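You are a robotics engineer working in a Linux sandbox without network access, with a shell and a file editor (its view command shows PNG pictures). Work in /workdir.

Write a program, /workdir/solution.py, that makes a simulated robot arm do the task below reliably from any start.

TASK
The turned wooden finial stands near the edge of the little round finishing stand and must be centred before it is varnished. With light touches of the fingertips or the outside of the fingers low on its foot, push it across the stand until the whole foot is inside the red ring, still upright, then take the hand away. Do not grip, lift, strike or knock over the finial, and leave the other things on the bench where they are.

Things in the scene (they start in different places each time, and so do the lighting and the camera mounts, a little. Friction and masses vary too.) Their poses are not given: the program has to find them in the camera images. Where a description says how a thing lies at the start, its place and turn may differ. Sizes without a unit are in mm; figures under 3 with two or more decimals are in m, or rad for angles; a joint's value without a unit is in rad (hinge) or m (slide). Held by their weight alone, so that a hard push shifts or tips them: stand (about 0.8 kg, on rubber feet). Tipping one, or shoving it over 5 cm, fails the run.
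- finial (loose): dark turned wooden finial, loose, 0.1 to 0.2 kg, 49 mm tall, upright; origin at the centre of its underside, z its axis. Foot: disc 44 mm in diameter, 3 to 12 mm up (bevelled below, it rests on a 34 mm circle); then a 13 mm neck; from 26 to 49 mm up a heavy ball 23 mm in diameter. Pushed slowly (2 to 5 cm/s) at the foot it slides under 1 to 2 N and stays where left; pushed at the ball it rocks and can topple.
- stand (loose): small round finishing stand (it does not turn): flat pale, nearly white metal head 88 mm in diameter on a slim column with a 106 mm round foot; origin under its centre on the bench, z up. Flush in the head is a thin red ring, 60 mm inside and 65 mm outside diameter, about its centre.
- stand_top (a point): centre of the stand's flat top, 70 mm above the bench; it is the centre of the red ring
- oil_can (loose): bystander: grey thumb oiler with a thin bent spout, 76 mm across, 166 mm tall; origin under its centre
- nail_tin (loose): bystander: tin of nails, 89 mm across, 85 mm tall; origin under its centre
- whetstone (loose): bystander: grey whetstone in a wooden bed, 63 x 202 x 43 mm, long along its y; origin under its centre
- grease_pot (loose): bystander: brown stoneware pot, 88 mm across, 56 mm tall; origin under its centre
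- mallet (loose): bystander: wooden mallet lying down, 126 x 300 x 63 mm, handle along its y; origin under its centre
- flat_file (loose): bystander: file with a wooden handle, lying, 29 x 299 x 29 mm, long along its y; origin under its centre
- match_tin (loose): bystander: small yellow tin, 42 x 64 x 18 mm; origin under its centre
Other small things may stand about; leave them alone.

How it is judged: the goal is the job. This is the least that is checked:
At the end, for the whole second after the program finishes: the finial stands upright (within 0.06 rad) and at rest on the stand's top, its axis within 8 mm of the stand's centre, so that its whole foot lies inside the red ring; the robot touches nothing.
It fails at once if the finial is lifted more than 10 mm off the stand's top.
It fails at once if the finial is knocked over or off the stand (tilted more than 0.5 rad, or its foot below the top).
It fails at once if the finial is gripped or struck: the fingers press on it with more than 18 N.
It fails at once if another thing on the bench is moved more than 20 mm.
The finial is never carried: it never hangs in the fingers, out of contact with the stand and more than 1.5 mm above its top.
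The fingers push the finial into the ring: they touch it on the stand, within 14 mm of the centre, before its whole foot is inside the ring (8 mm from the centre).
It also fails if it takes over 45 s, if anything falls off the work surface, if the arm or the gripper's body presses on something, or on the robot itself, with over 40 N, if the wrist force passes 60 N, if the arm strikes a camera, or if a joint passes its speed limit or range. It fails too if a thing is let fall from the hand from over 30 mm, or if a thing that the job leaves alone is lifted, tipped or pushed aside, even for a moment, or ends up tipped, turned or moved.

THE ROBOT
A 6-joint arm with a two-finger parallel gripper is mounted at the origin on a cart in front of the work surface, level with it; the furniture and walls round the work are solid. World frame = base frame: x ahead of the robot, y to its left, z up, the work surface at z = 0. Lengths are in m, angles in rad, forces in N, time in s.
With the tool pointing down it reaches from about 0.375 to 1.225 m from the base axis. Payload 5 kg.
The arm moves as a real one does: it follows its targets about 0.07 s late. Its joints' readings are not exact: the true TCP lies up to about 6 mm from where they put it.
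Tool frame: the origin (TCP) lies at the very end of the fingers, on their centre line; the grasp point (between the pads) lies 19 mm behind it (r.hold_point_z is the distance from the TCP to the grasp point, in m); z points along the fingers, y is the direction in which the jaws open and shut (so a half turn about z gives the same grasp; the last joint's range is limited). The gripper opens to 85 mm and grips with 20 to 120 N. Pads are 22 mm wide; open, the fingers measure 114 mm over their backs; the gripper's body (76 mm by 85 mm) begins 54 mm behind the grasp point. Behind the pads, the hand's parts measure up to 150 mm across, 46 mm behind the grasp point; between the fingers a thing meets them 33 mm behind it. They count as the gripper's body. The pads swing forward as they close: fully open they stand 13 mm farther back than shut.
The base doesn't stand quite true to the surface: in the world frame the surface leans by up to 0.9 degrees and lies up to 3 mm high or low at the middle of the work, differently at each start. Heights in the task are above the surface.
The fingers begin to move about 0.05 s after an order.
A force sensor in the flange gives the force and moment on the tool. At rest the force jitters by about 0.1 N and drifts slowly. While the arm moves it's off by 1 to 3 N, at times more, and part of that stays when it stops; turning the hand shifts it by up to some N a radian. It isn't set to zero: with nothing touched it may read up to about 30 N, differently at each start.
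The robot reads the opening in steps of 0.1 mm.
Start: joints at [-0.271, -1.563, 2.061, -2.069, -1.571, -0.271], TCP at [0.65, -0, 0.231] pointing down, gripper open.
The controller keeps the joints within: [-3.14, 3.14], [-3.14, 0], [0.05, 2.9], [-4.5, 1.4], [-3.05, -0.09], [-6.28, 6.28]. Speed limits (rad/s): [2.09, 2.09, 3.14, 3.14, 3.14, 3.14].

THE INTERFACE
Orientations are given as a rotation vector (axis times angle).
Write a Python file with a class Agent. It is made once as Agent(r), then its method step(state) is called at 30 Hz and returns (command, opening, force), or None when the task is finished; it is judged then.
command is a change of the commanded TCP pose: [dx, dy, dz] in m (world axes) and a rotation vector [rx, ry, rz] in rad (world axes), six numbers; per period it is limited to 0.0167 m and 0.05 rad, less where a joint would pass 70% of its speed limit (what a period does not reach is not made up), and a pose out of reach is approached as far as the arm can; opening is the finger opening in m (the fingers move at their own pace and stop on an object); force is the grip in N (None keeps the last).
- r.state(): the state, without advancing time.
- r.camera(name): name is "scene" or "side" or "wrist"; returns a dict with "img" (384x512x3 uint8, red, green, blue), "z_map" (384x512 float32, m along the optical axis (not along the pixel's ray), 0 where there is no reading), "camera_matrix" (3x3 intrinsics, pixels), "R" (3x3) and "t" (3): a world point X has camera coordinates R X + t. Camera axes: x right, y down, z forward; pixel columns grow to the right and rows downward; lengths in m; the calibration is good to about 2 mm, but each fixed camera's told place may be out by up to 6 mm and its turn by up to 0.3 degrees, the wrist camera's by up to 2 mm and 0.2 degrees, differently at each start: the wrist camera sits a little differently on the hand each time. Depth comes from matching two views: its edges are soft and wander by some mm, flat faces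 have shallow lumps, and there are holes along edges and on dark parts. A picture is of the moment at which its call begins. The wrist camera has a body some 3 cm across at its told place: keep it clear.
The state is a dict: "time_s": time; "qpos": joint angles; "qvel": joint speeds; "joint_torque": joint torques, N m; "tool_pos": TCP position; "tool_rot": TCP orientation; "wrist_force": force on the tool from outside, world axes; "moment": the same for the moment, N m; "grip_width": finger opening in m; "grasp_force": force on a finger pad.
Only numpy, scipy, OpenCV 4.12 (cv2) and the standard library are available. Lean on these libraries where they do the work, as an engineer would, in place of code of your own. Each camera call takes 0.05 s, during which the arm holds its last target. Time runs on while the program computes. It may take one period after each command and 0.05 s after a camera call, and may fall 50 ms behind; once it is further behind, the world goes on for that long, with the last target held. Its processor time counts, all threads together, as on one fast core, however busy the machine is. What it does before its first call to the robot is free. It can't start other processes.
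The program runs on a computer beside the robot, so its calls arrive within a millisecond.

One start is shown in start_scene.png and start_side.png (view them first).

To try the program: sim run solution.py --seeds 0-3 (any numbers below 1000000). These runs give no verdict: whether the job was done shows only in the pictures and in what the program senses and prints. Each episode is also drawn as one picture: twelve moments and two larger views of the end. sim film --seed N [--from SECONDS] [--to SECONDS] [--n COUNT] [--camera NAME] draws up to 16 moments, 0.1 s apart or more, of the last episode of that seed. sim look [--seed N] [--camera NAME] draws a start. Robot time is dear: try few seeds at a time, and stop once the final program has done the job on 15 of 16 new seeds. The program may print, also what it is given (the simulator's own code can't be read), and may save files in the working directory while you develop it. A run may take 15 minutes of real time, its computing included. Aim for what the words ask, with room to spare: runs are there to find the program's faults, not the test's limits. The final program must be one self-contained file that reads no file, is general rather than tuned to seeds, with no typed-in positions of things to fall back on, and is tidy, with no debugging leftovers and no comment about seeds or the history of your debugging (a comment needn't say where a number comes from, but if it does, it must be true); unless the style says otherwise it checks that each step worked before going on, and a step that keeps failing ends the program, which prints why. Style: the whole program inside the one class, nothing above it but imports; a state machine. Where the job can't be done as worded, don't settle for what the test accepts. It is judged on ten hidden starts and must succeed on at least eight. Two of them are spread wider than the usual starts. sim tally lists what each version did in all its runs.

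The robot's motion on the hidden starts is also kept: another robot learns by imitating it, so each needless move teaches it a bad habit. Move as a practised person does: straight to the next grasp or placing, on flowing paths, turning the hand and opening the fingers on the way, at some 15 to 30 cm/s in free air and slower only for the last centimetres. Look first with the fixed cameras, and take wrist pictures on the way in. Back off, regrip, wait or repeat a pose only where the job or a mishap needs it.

View /workdir/start_scene.png

View /workdir/start_side.png

```bash
cd /workdir; ls -la; sim --help; nproc; python3 -V
```

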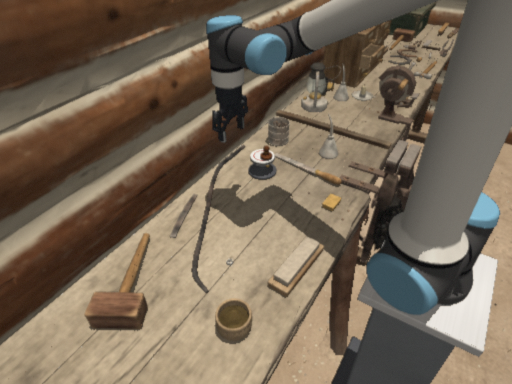

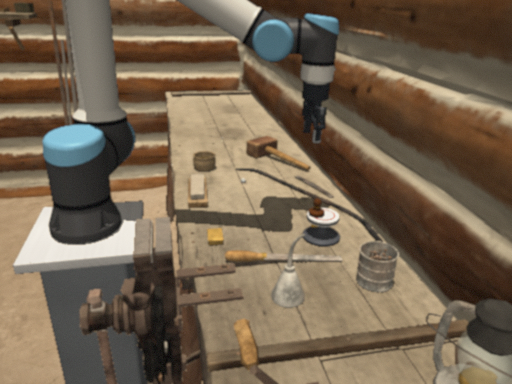

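```text
total 608
drwxr-xr-x  3 agent agent   4096 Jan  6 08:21 .
drwxr-xr-x 23 root  root    4096 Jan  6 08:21 ..
drwxr-xr-x  2 agent agent   4096 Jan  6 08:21 pics
-rw-r--r--  1 agent agent 295814 Jan  1  1970 start_scene.png
-rw-r--r--  1 agent agent 309092 Jan  1  1970 start_side.png
usage: sim [-h] {run,look,film,tally} ...

positional arguments:
  {run,look,film,tally}

options:
  -h, --help            show this help message and exit
4
Python 3.13.15
```

```bash
cd /workdir; sim run --help; sim look --help; sim film --help; sim look --seed 0 --camera wrist; sim look --seed 1; ls pics
```

```text
usage: sim run [-h] [--seeds SEEDS] [--film] program

positional arguments:
  program

options:
  -h, --help     show this help message and exit
  --seeds SEEDS
  --film
usage: sim look [-h] [--seed SEED] [--camera CAMERA]

options:
  -h, --help       show this help message and exit
  --seed SEED
  --camera CAMERA
usage: sim film [-h] [--seed SEED] [--from START] [--to STOP] [--n N]
                [--camera CAMERA]

options:
  -h, --help       show this help message and exit
  --seed SEED
  --from START
  --to STOP
  --n N
  --camera CAMERA
picture: /workdir/pics/look_1.png
picture: /workdir/pics/look_2.png
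look_1.png
look_2.png
```

View /workdir/pics/look_1.png

View /workdir/pics/look_2.png

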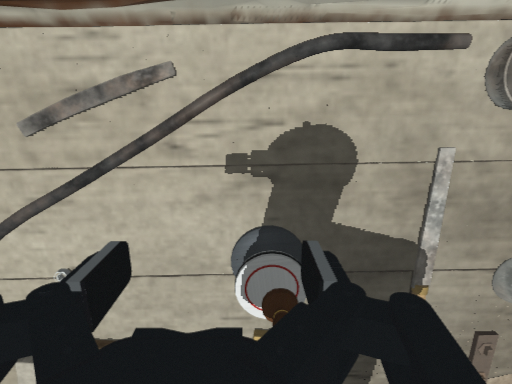

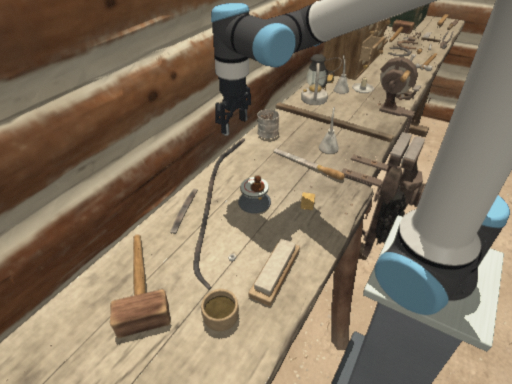

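```bash
cd /workdir; mkdir -p dev; cat > dev/probe.py <<'E'
import numpy as np, pickle, time
class Agent:
    def __init__(s,r):
        s.r=r; s.n=0; s.d={}
    def step(s,st):
        s.n+=1
        if s.n==1:
            print(st, s.r.hold_point_z)
            s.d['st']=st
            for c in ('scene','side','wrist'): s.d[c]=s.r.camera(c)
        if s.n==40:
            s.d['st2']=st; s.d['wrist2']=s.r.camera('wrist'); print(st)
            pickle.dump(s.d,open('/workdir/dev/p_%d.pkl'%int(abs(s.d['scene']['t'][0])*1e6),'wb'))
            return None
        return [0]*6,0.0,20
E
sim run dev/probe.py --seeds 0-2; ls dev
for s in 2 3 4 5 6 7 8 9 10 11 12 13; do sim look --seed $s; done
python3 -c "
import cv2,numpy as np
im=[cv2.imread('pics/look_%d.png'%i) for i in range(3,15)]
cv2.imwrite('dev/m.png',np.vstack([np.hstack(im[i*4:i*4+4]) for i in range(3)]))"
```

View /workdir/dev/m.png

```text
seed 0: ran (2.8 s)
  peaks (forces smoothed over 0.04 s; joint_speed as a share of its limit): {'wrist_N': 0.1, 'joint_speed': 0.0}
  printed:
    {'time_s': 0.0, 'qpos': array([-0.27101292, -1.56330704,  2.06122464, -2.06879513, -1.57080005,
           -0.27103368]), 'qvel': array([ 1.72904816e-03, -9.52073417e-04, -3.46451851e-03, -1.56964132e-03,
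           -2.81358254e-03, -8.79819467e-05]), 'joint_torque': array([-3.83610627e-01, -4.20579053e+01, -4.13410567e+01, -4.16626703e+00,
           -2.77176113e-02,  2.07953904e-02]), 'tool_pos': array([ 6.50004680e-01, -1.26845045e-05,  2.31334655e-01]), 'tool_rot': array([3.14156733e+00, 3.26004776e-05, 1.21336095e-04]), 'wrist_force': array([  8.00543915,  15.49177698, -25.95544421]), 'moment': array([ 0.28878018, -0.20478075, -0.03229754]), 'grasp_force': 0.0, 'grip_width': 0.08540999999999999} 0.0187
    {'time_s': 1.45, 'qpos': array([-0.27098797, -1.56329673,  2.06117654, -2.06882959, -1.57077685,
           -0.27099483]), 'qvel': array([-2.32119592e-04, -1.20470433e-04, -4.64634906e-05,  1.02662034e-03,
           -3.17372301e-03,  1.90726498e-03]), 'joint_torque': array([-4.91525660e-01, -4.21455850e+01, -4.13978343e+01, -4.10356546e+00,
            1.21791776e-03,  6.19830781e-02]), 'tool_pos': array([ 6.50042680e-01, -4.42669475e-08,  2.31362237e-01]), 'tool_rot': array([3.14157033e+00, 1.07710685e-05, 2.40430119e-04]), 'wrist_force': array([  7.94134878,  15.48439294, -25.87910021]), 'moment': array([ 0.29276175, -0.20669104, -0.02564231]), 'grasp_force': 0.0, 'grip_width': 0.0}
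seed 1: ran (2.8 s)
  peaks (forces smoothed over 0.04 s; joint_speed as a share of its limit): {'wrist_N': 0.08, 'joint_speed': 0.0}
  printed:
    {'time_s': 0.0, 'qpos': array([-0.27099723, -1.56329256,  2.06120285, -2.06881091, -1.57079568,
           -0.27099225]), 'qvel': array([-7.45492895e-04,  6.33892611e-04, -3.01523353e-03, -9.42889499e-05,
            3.09012059e-03,  2.75773599e-03]), 'joint_torque': array([ -0.17157855, -41.4457828 , -41.51984974,  -4.17717917,
             0.05467097,   0.04863361]), 'tool_pos': array([ 6.50021945e-01, -5.97025001e-06,  2.31341026e-01]), 'tool_rot': array([ 3.14156536e+00, -7.82842316e-06,  1.58110065e-04]), 'wrist_force': array([  2.3360802 , -14.69366925,  -6.69093619]), 'moment': array([-0.03442127,  0.09956037, -0.21851476]), 'grasp_force': 0.0, 'grip_width': 0.08540999999999999} 0.0187
    {'time_s': 1.45, 'qpos': array([-0.27101677, -1.56329105,  2.0611977 , -2.06880525, -1.5707833 ,
           -0.27100408]), 'qvel': array([ 0.0019345 ,  0.00237338,  0.00367966,  0.00384944,  0.00182568,
           -0.00120509]), 'joint_torque': array([-2.36289866e-01, -4.16017740e+01, -4.15636752e+01, -4.08627424e+00,
           -5.46136102e-02,  2.91901855e-02]), 'tool_pos': array([ 6.50024189e-01, -1.55655933e-05,  2.31342603e-01]), 'tool_rot': array([ 3.14157782e+00, -1.99227851e-05,  1.60259785e-04]), 'wrist_force': array([  2.38268774, -14.59883741,  -6.87470159]), 'moment': array([-0.04290379,  0.10420918, -0.2212302 ]), 'grasp_force': 0.0, 'grip_width': 0.0}
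seed 2: ran (2.8 s)
  peaks (forces smoothed over 0.04 s; joint_speed as a share of its limit): {'wrist_N': 0.08, 'joint_speed': 0.0}
  printed:
    {'time_s': 0.0, 'qpos': array([-0.27097619, -1.56329212,  2.0612127 , -2.06879655, -1.57081282,
           -0.2709794 ]), 'qvel': array([-0.00086638, -0.00138075,  0.00267435,  0.00098942,  0.00335648,
           -0.00295251]), 'joint_torque': array([-4.25851837e-01, -4.23372133e+01, -4.12916415e+01, -4.16252946e+00,
           -2.86875219e-02, -3.76471438e-02]), 'tool_pos': array([6.50011281e-01, 5.51476519e-06, 2.31332903e-01]), 'tool_rot': array([3.14155544e+00, 5.05010329e-06, 1.13596813e-04]), 'wrist_force': array([ -0.59760437,  -5.66094298, -22.25427622]), 'moment': array([ 0.38444046, -0.04220546,  0.00160184]), 'grasp_force': 0.0, 'grip_width': 0.08540999999999999} 0.0187
    {'time_s': 1.45, 'qpos': array([-0.27101786, -1.5632914 ,  2.06121395, -2.06878962, -1.57079836,
           -0.27099297]), 'qvel': array([ 0.00192484, -0.00066109, -0.00215308,  0.00180132, -0.00099072,
            0.00015805]), 'joint_torque': array([ -0.56757018, -42.38830685, -41.3286737 ,  -4.11196891,
            -0.04383463,   0.09546652]), 'tool_pos': array([ 6.50009824e-01, -1.68195449e-05,  2.31330843e-01]), 'tool_rot': array([ 3.14157176e+00, -3.91044642e-05,  1.06205722e-04]), 'wrist_force': array([ -0.82115246,  -5.77478329, -22.06969943]), 'moment': array([ 0.37292818, -0.04354091,  0.00371277]), 'grasp_force': 0.0, 'grip_width': 0.0}
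seed 0 drawn, picture: /workdir/pics/film_3_0.png
seed 1 drawn, picture: /workdir/pics/film_3_1.png
seed 2 drawn, picture: /workdir/pics/film_3_2.png
3 run
p_444278.pkl
p_448002.pkl
p_486680.pkl
probe.py
picture: /workdir/pics/look_3.png
picture: /workdir/pics/look_4.png
picture: /workdir/pics/look_5.png
picture: /workdir/pics/look_6.png
picture: /workdir/pics/look_7.png
picture: /workdir/pics/look_8.png
picture: /workdir/pics/look_9.png
picture: /workdir/pics/look_10.png
picture: /workdir/pics/look_11.png
picture: /workdir/pics/look_12.png
picture: /workdir/pics/look_13.png
picture: /workdir/pics/look_14.png
```

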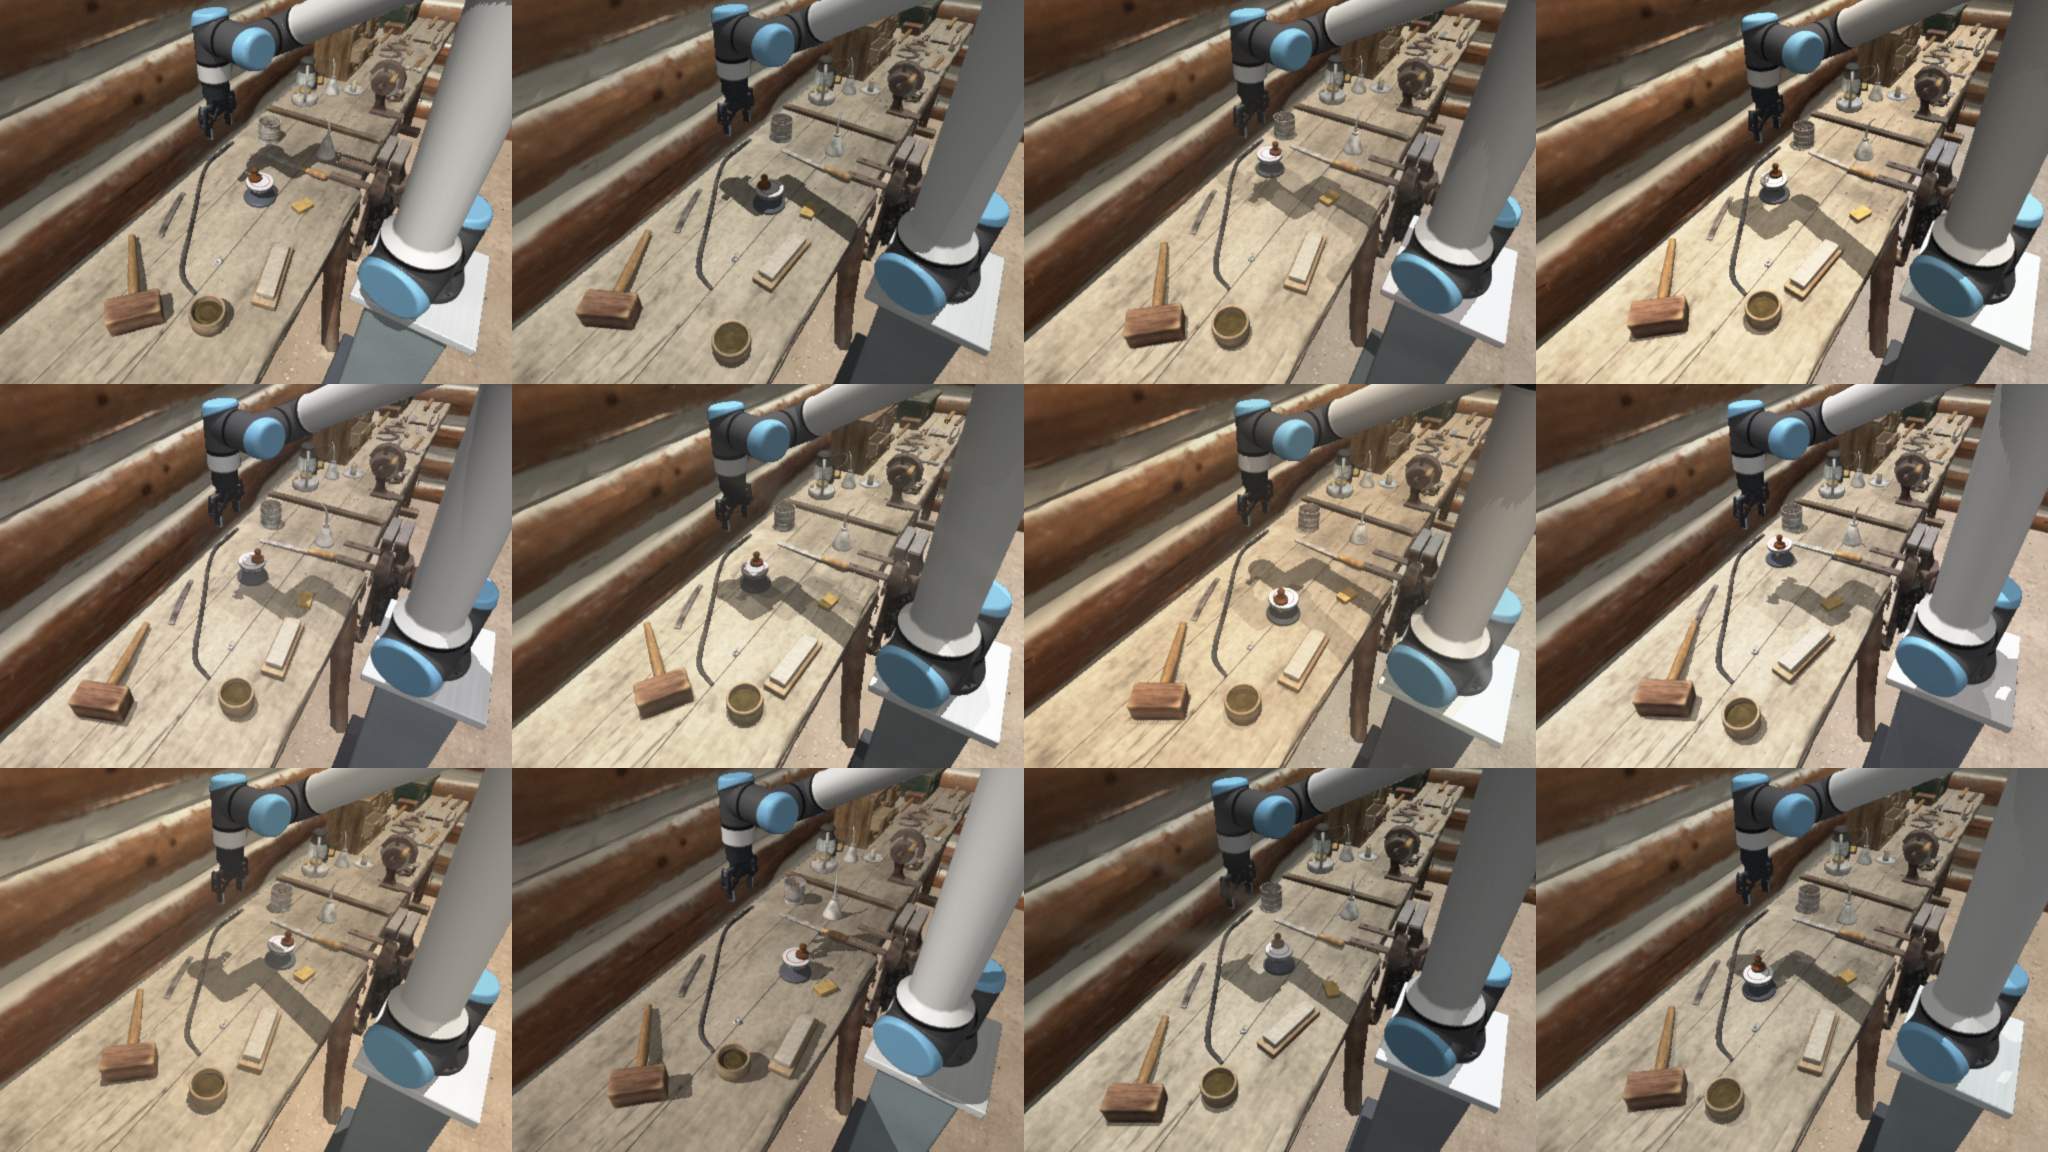

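```bash
cd /workdir; cat > dev/v.py <<'E'
import pickle,glob,cv2,numpy as np
from scipy.spatial.transform import Rotation as Ro
np.set_printoptions(precision=4,suppress=True)
rows=[]
def cloud(c):
    K=c['camera_matrix'];v,u=np.mgrid[:384,:512];z=c['z_map']
    P=np.stack([(u-K[0,2])/K[0,0]*z,(v-K[1,2])/K[1,1]*z,z],-1)
    return (P-c['t'])@c['R']
for f in sorted(glob.glob('dev/p_*.pkl')):
    d=pickle.load(open(f,'rb'));a=[];b=[]
    for n in ('scene','side','wrist','wrist2'):
        c=d[n];print(n,c['camera_matrix'][[0,1,0,1],[0,1,2,2]],-c['R'].T@c['t'],c['R'][2])
        P=cloud(c);h=cv2.applyColorMap(np.clip((P[...,2]+.02)/(.15 if n!='wrist2' else .32)*255,0,255).astype('u1'),cv2.COLORMAP_TURBO);h[c['z_map']==0]=0
        a.append(c['img'][...,::-1]);b.append(h)
    Rt=Ro.from_rotvec(d['st']['tool_rot']).as_matrix();c=d['wrist']
    print('cam in tool',Rt.T@(-c['R'].T@c['t']-d['st']['tool_pos']),'\n',c['R']@Rt)
    rows+=[np.hstack(a),np.hstack(b)]
cv2.imwrite('dev/m.png',np.vstack(rows[:4]))
E
python3 dev/v.py; ls -R dev/3*
```

View /workdir/dev/m.png

```text
scene [371.5793 371.5793 257.6983 192.8254] [0.0785 0.7552 0.8127] [ 0.3691 -0.6571 -0.6573]
side [429.2492 429.2492 263.2646 188.6594] [ 0.2331 -1.1598  0.5762] [ 0.2127  0.8994 -0.3818]
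wrist [286.9574 286.9574 253.1168 191.6298] [ 0.7209 -0.0195  0.3733] [-0.2752 -0.0008 -0.9614]
wrist2 [286.9574 286.9574 253.1168 191.6298] [ 0.7209 -0.0195  0.3733] [-0.2752 -0.0008 -0.9614]
cam in tool [ 0.0709  0.0195 -0.1419] 
 [[-0.0001  1.     -0.0008]
 [-0.9614 -0.0003 -0.2753]
 [-0.2753  0.0008  0.9614]]
scene [371.5793 371.5793 257.6983 192.8254] [0.0714 0.7532 0.8182] [ 0.3832 -0.6445 -0.6616]
side [429.2492 429.2492 263.2646 188.6594] [ 0.2541 -1.1612  0.5879] [ 0.2058  0.9034 -0.3761]
wrist [286.9574 286.9574 253.1168 191.6298] [ 0.7209 -0.0195  0.3733] [-0.2752 -0.0008 -0.9614]
wrist2 [286.9574 286.9574 253.1168 191.6298] [ 0.7209 -0.0195  0.3733] [-0.2752 -0.0008 -0.9614]
cam in tool [ 0.0709  0.0195 -0.1419] 
 [[-0.0001  1.     -0.0008]
 [-0.9614 -0.0003 -0.2753]
 [-0.2753  0.0007  0.9614]]
scene [371.5793 371.5793 257.6983 192.8254] [0.1045 0.781  0.8109] [ 0.3844 -0.6473 -0.6582]
side [429.2492 429.2492 263.2646 188.6594] [ 0.2581 -1.1495  0.6106] [ 0.1949  0.8847 -0.4235]
wrist [286.9574 286.9574 253.1168 191.6298] [ 0.7209 -0.0195  0.3733] [-0.2752 -0.0008 -0.9614]
wrist2 [286.9574 286.9574 253.1168 191.6298] [ 0.7209 -0.0195  0.3733] [-0.2752 -0.0008 -0.9614]
cam in tool [ 0.0709  0.0195 -0.1419] 
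 [[-0.0001  1.     -0.0008]
 [-0.9614 -0.0003 -0.2753]
 [-0.2753  0.0008  0.9614]]
ls: cannot access 'dev/3*': No such file or directory
```

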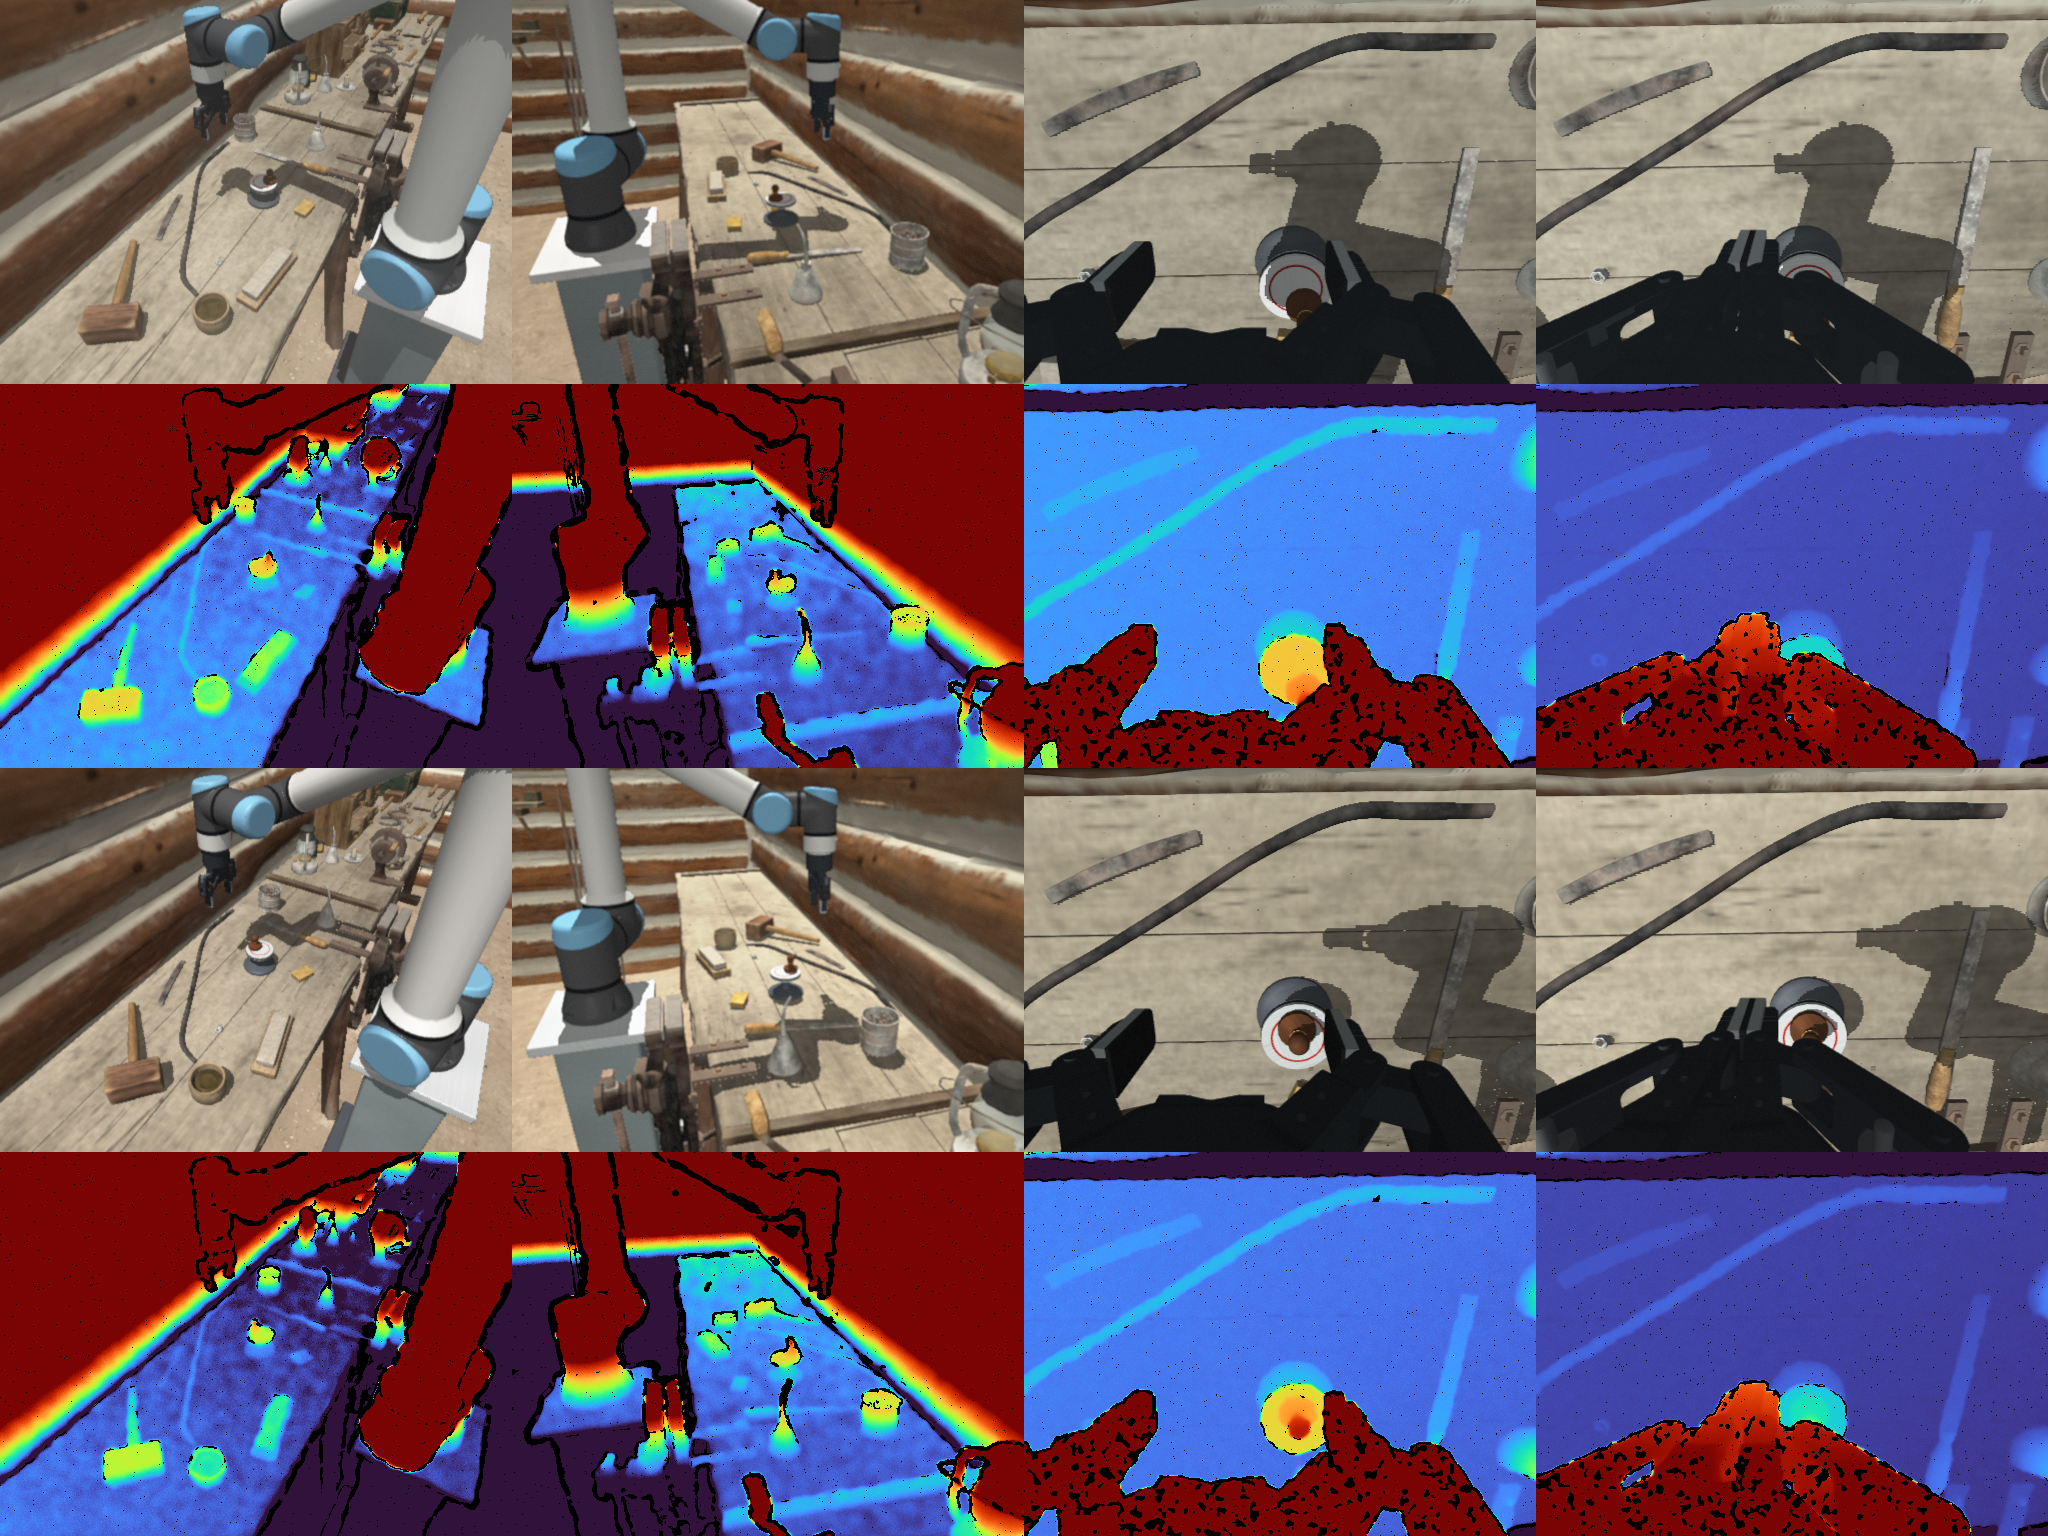

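```bash
cd /workdir; cat > dev/v2.py <<'E'
import pickle,glob,cv2,numpy as np
np.set_printoptions(precision=4,suppress=True)
def cloud(c):
    K=c['camera_matrix'];v,u=np.mgrid[:384,:512];z=c['z_map']
    P=np.stack([(u-K[0,2])/K[0,0]*z,(v-K[1,2])/K[1,1]*z,z],-1)
    return (P-c['t'])@c['R']
rows=[]
for f in sorted(glob.glob('dev/p_*.pkl')):
    d=pickle.load(open(f,'rb'));a=[]
    P=cloud(d['wrist']);m=(abs(P[...,2]-.07)<.008)&(abs(P[...,1])<.2)&(abs(P[...,0]-.55)<.2);X=np.median(P[m],0);print(X)
    for n in ('scene','side','wrist'):
        c=d[n];p=c['camera_matrix']@(c['R']@X+c['t']);u,v=(p[:2]/p[2]).astype(int);w=28 if n!='wrist' else 50
        P=cloud(c);h=cv2.applyColorMap(np.clip((P[...,2]-.02)/.11*255,0,255).astype('u1'),cv2.COLORMAP_TURBO);h[c['z_map']==0]=0
        for i in (c['img'][...,::-1],h): a.append(cv2.resize(i[v-w:v+w,u-w:u+w],(336,336),interpolation=0))
    rows.append(np.hstack(a))
cv2.imwrite('dev/m.png',np.vstack(rows))
E
python3 dev/v2.py
```

View /workdir/dev/m.png

```text
[ 0.5315 -0.0315  0.0767]
[ 0.5379 -0.0343  0.0716]
[0.5807 0.0166 0.0754]
```

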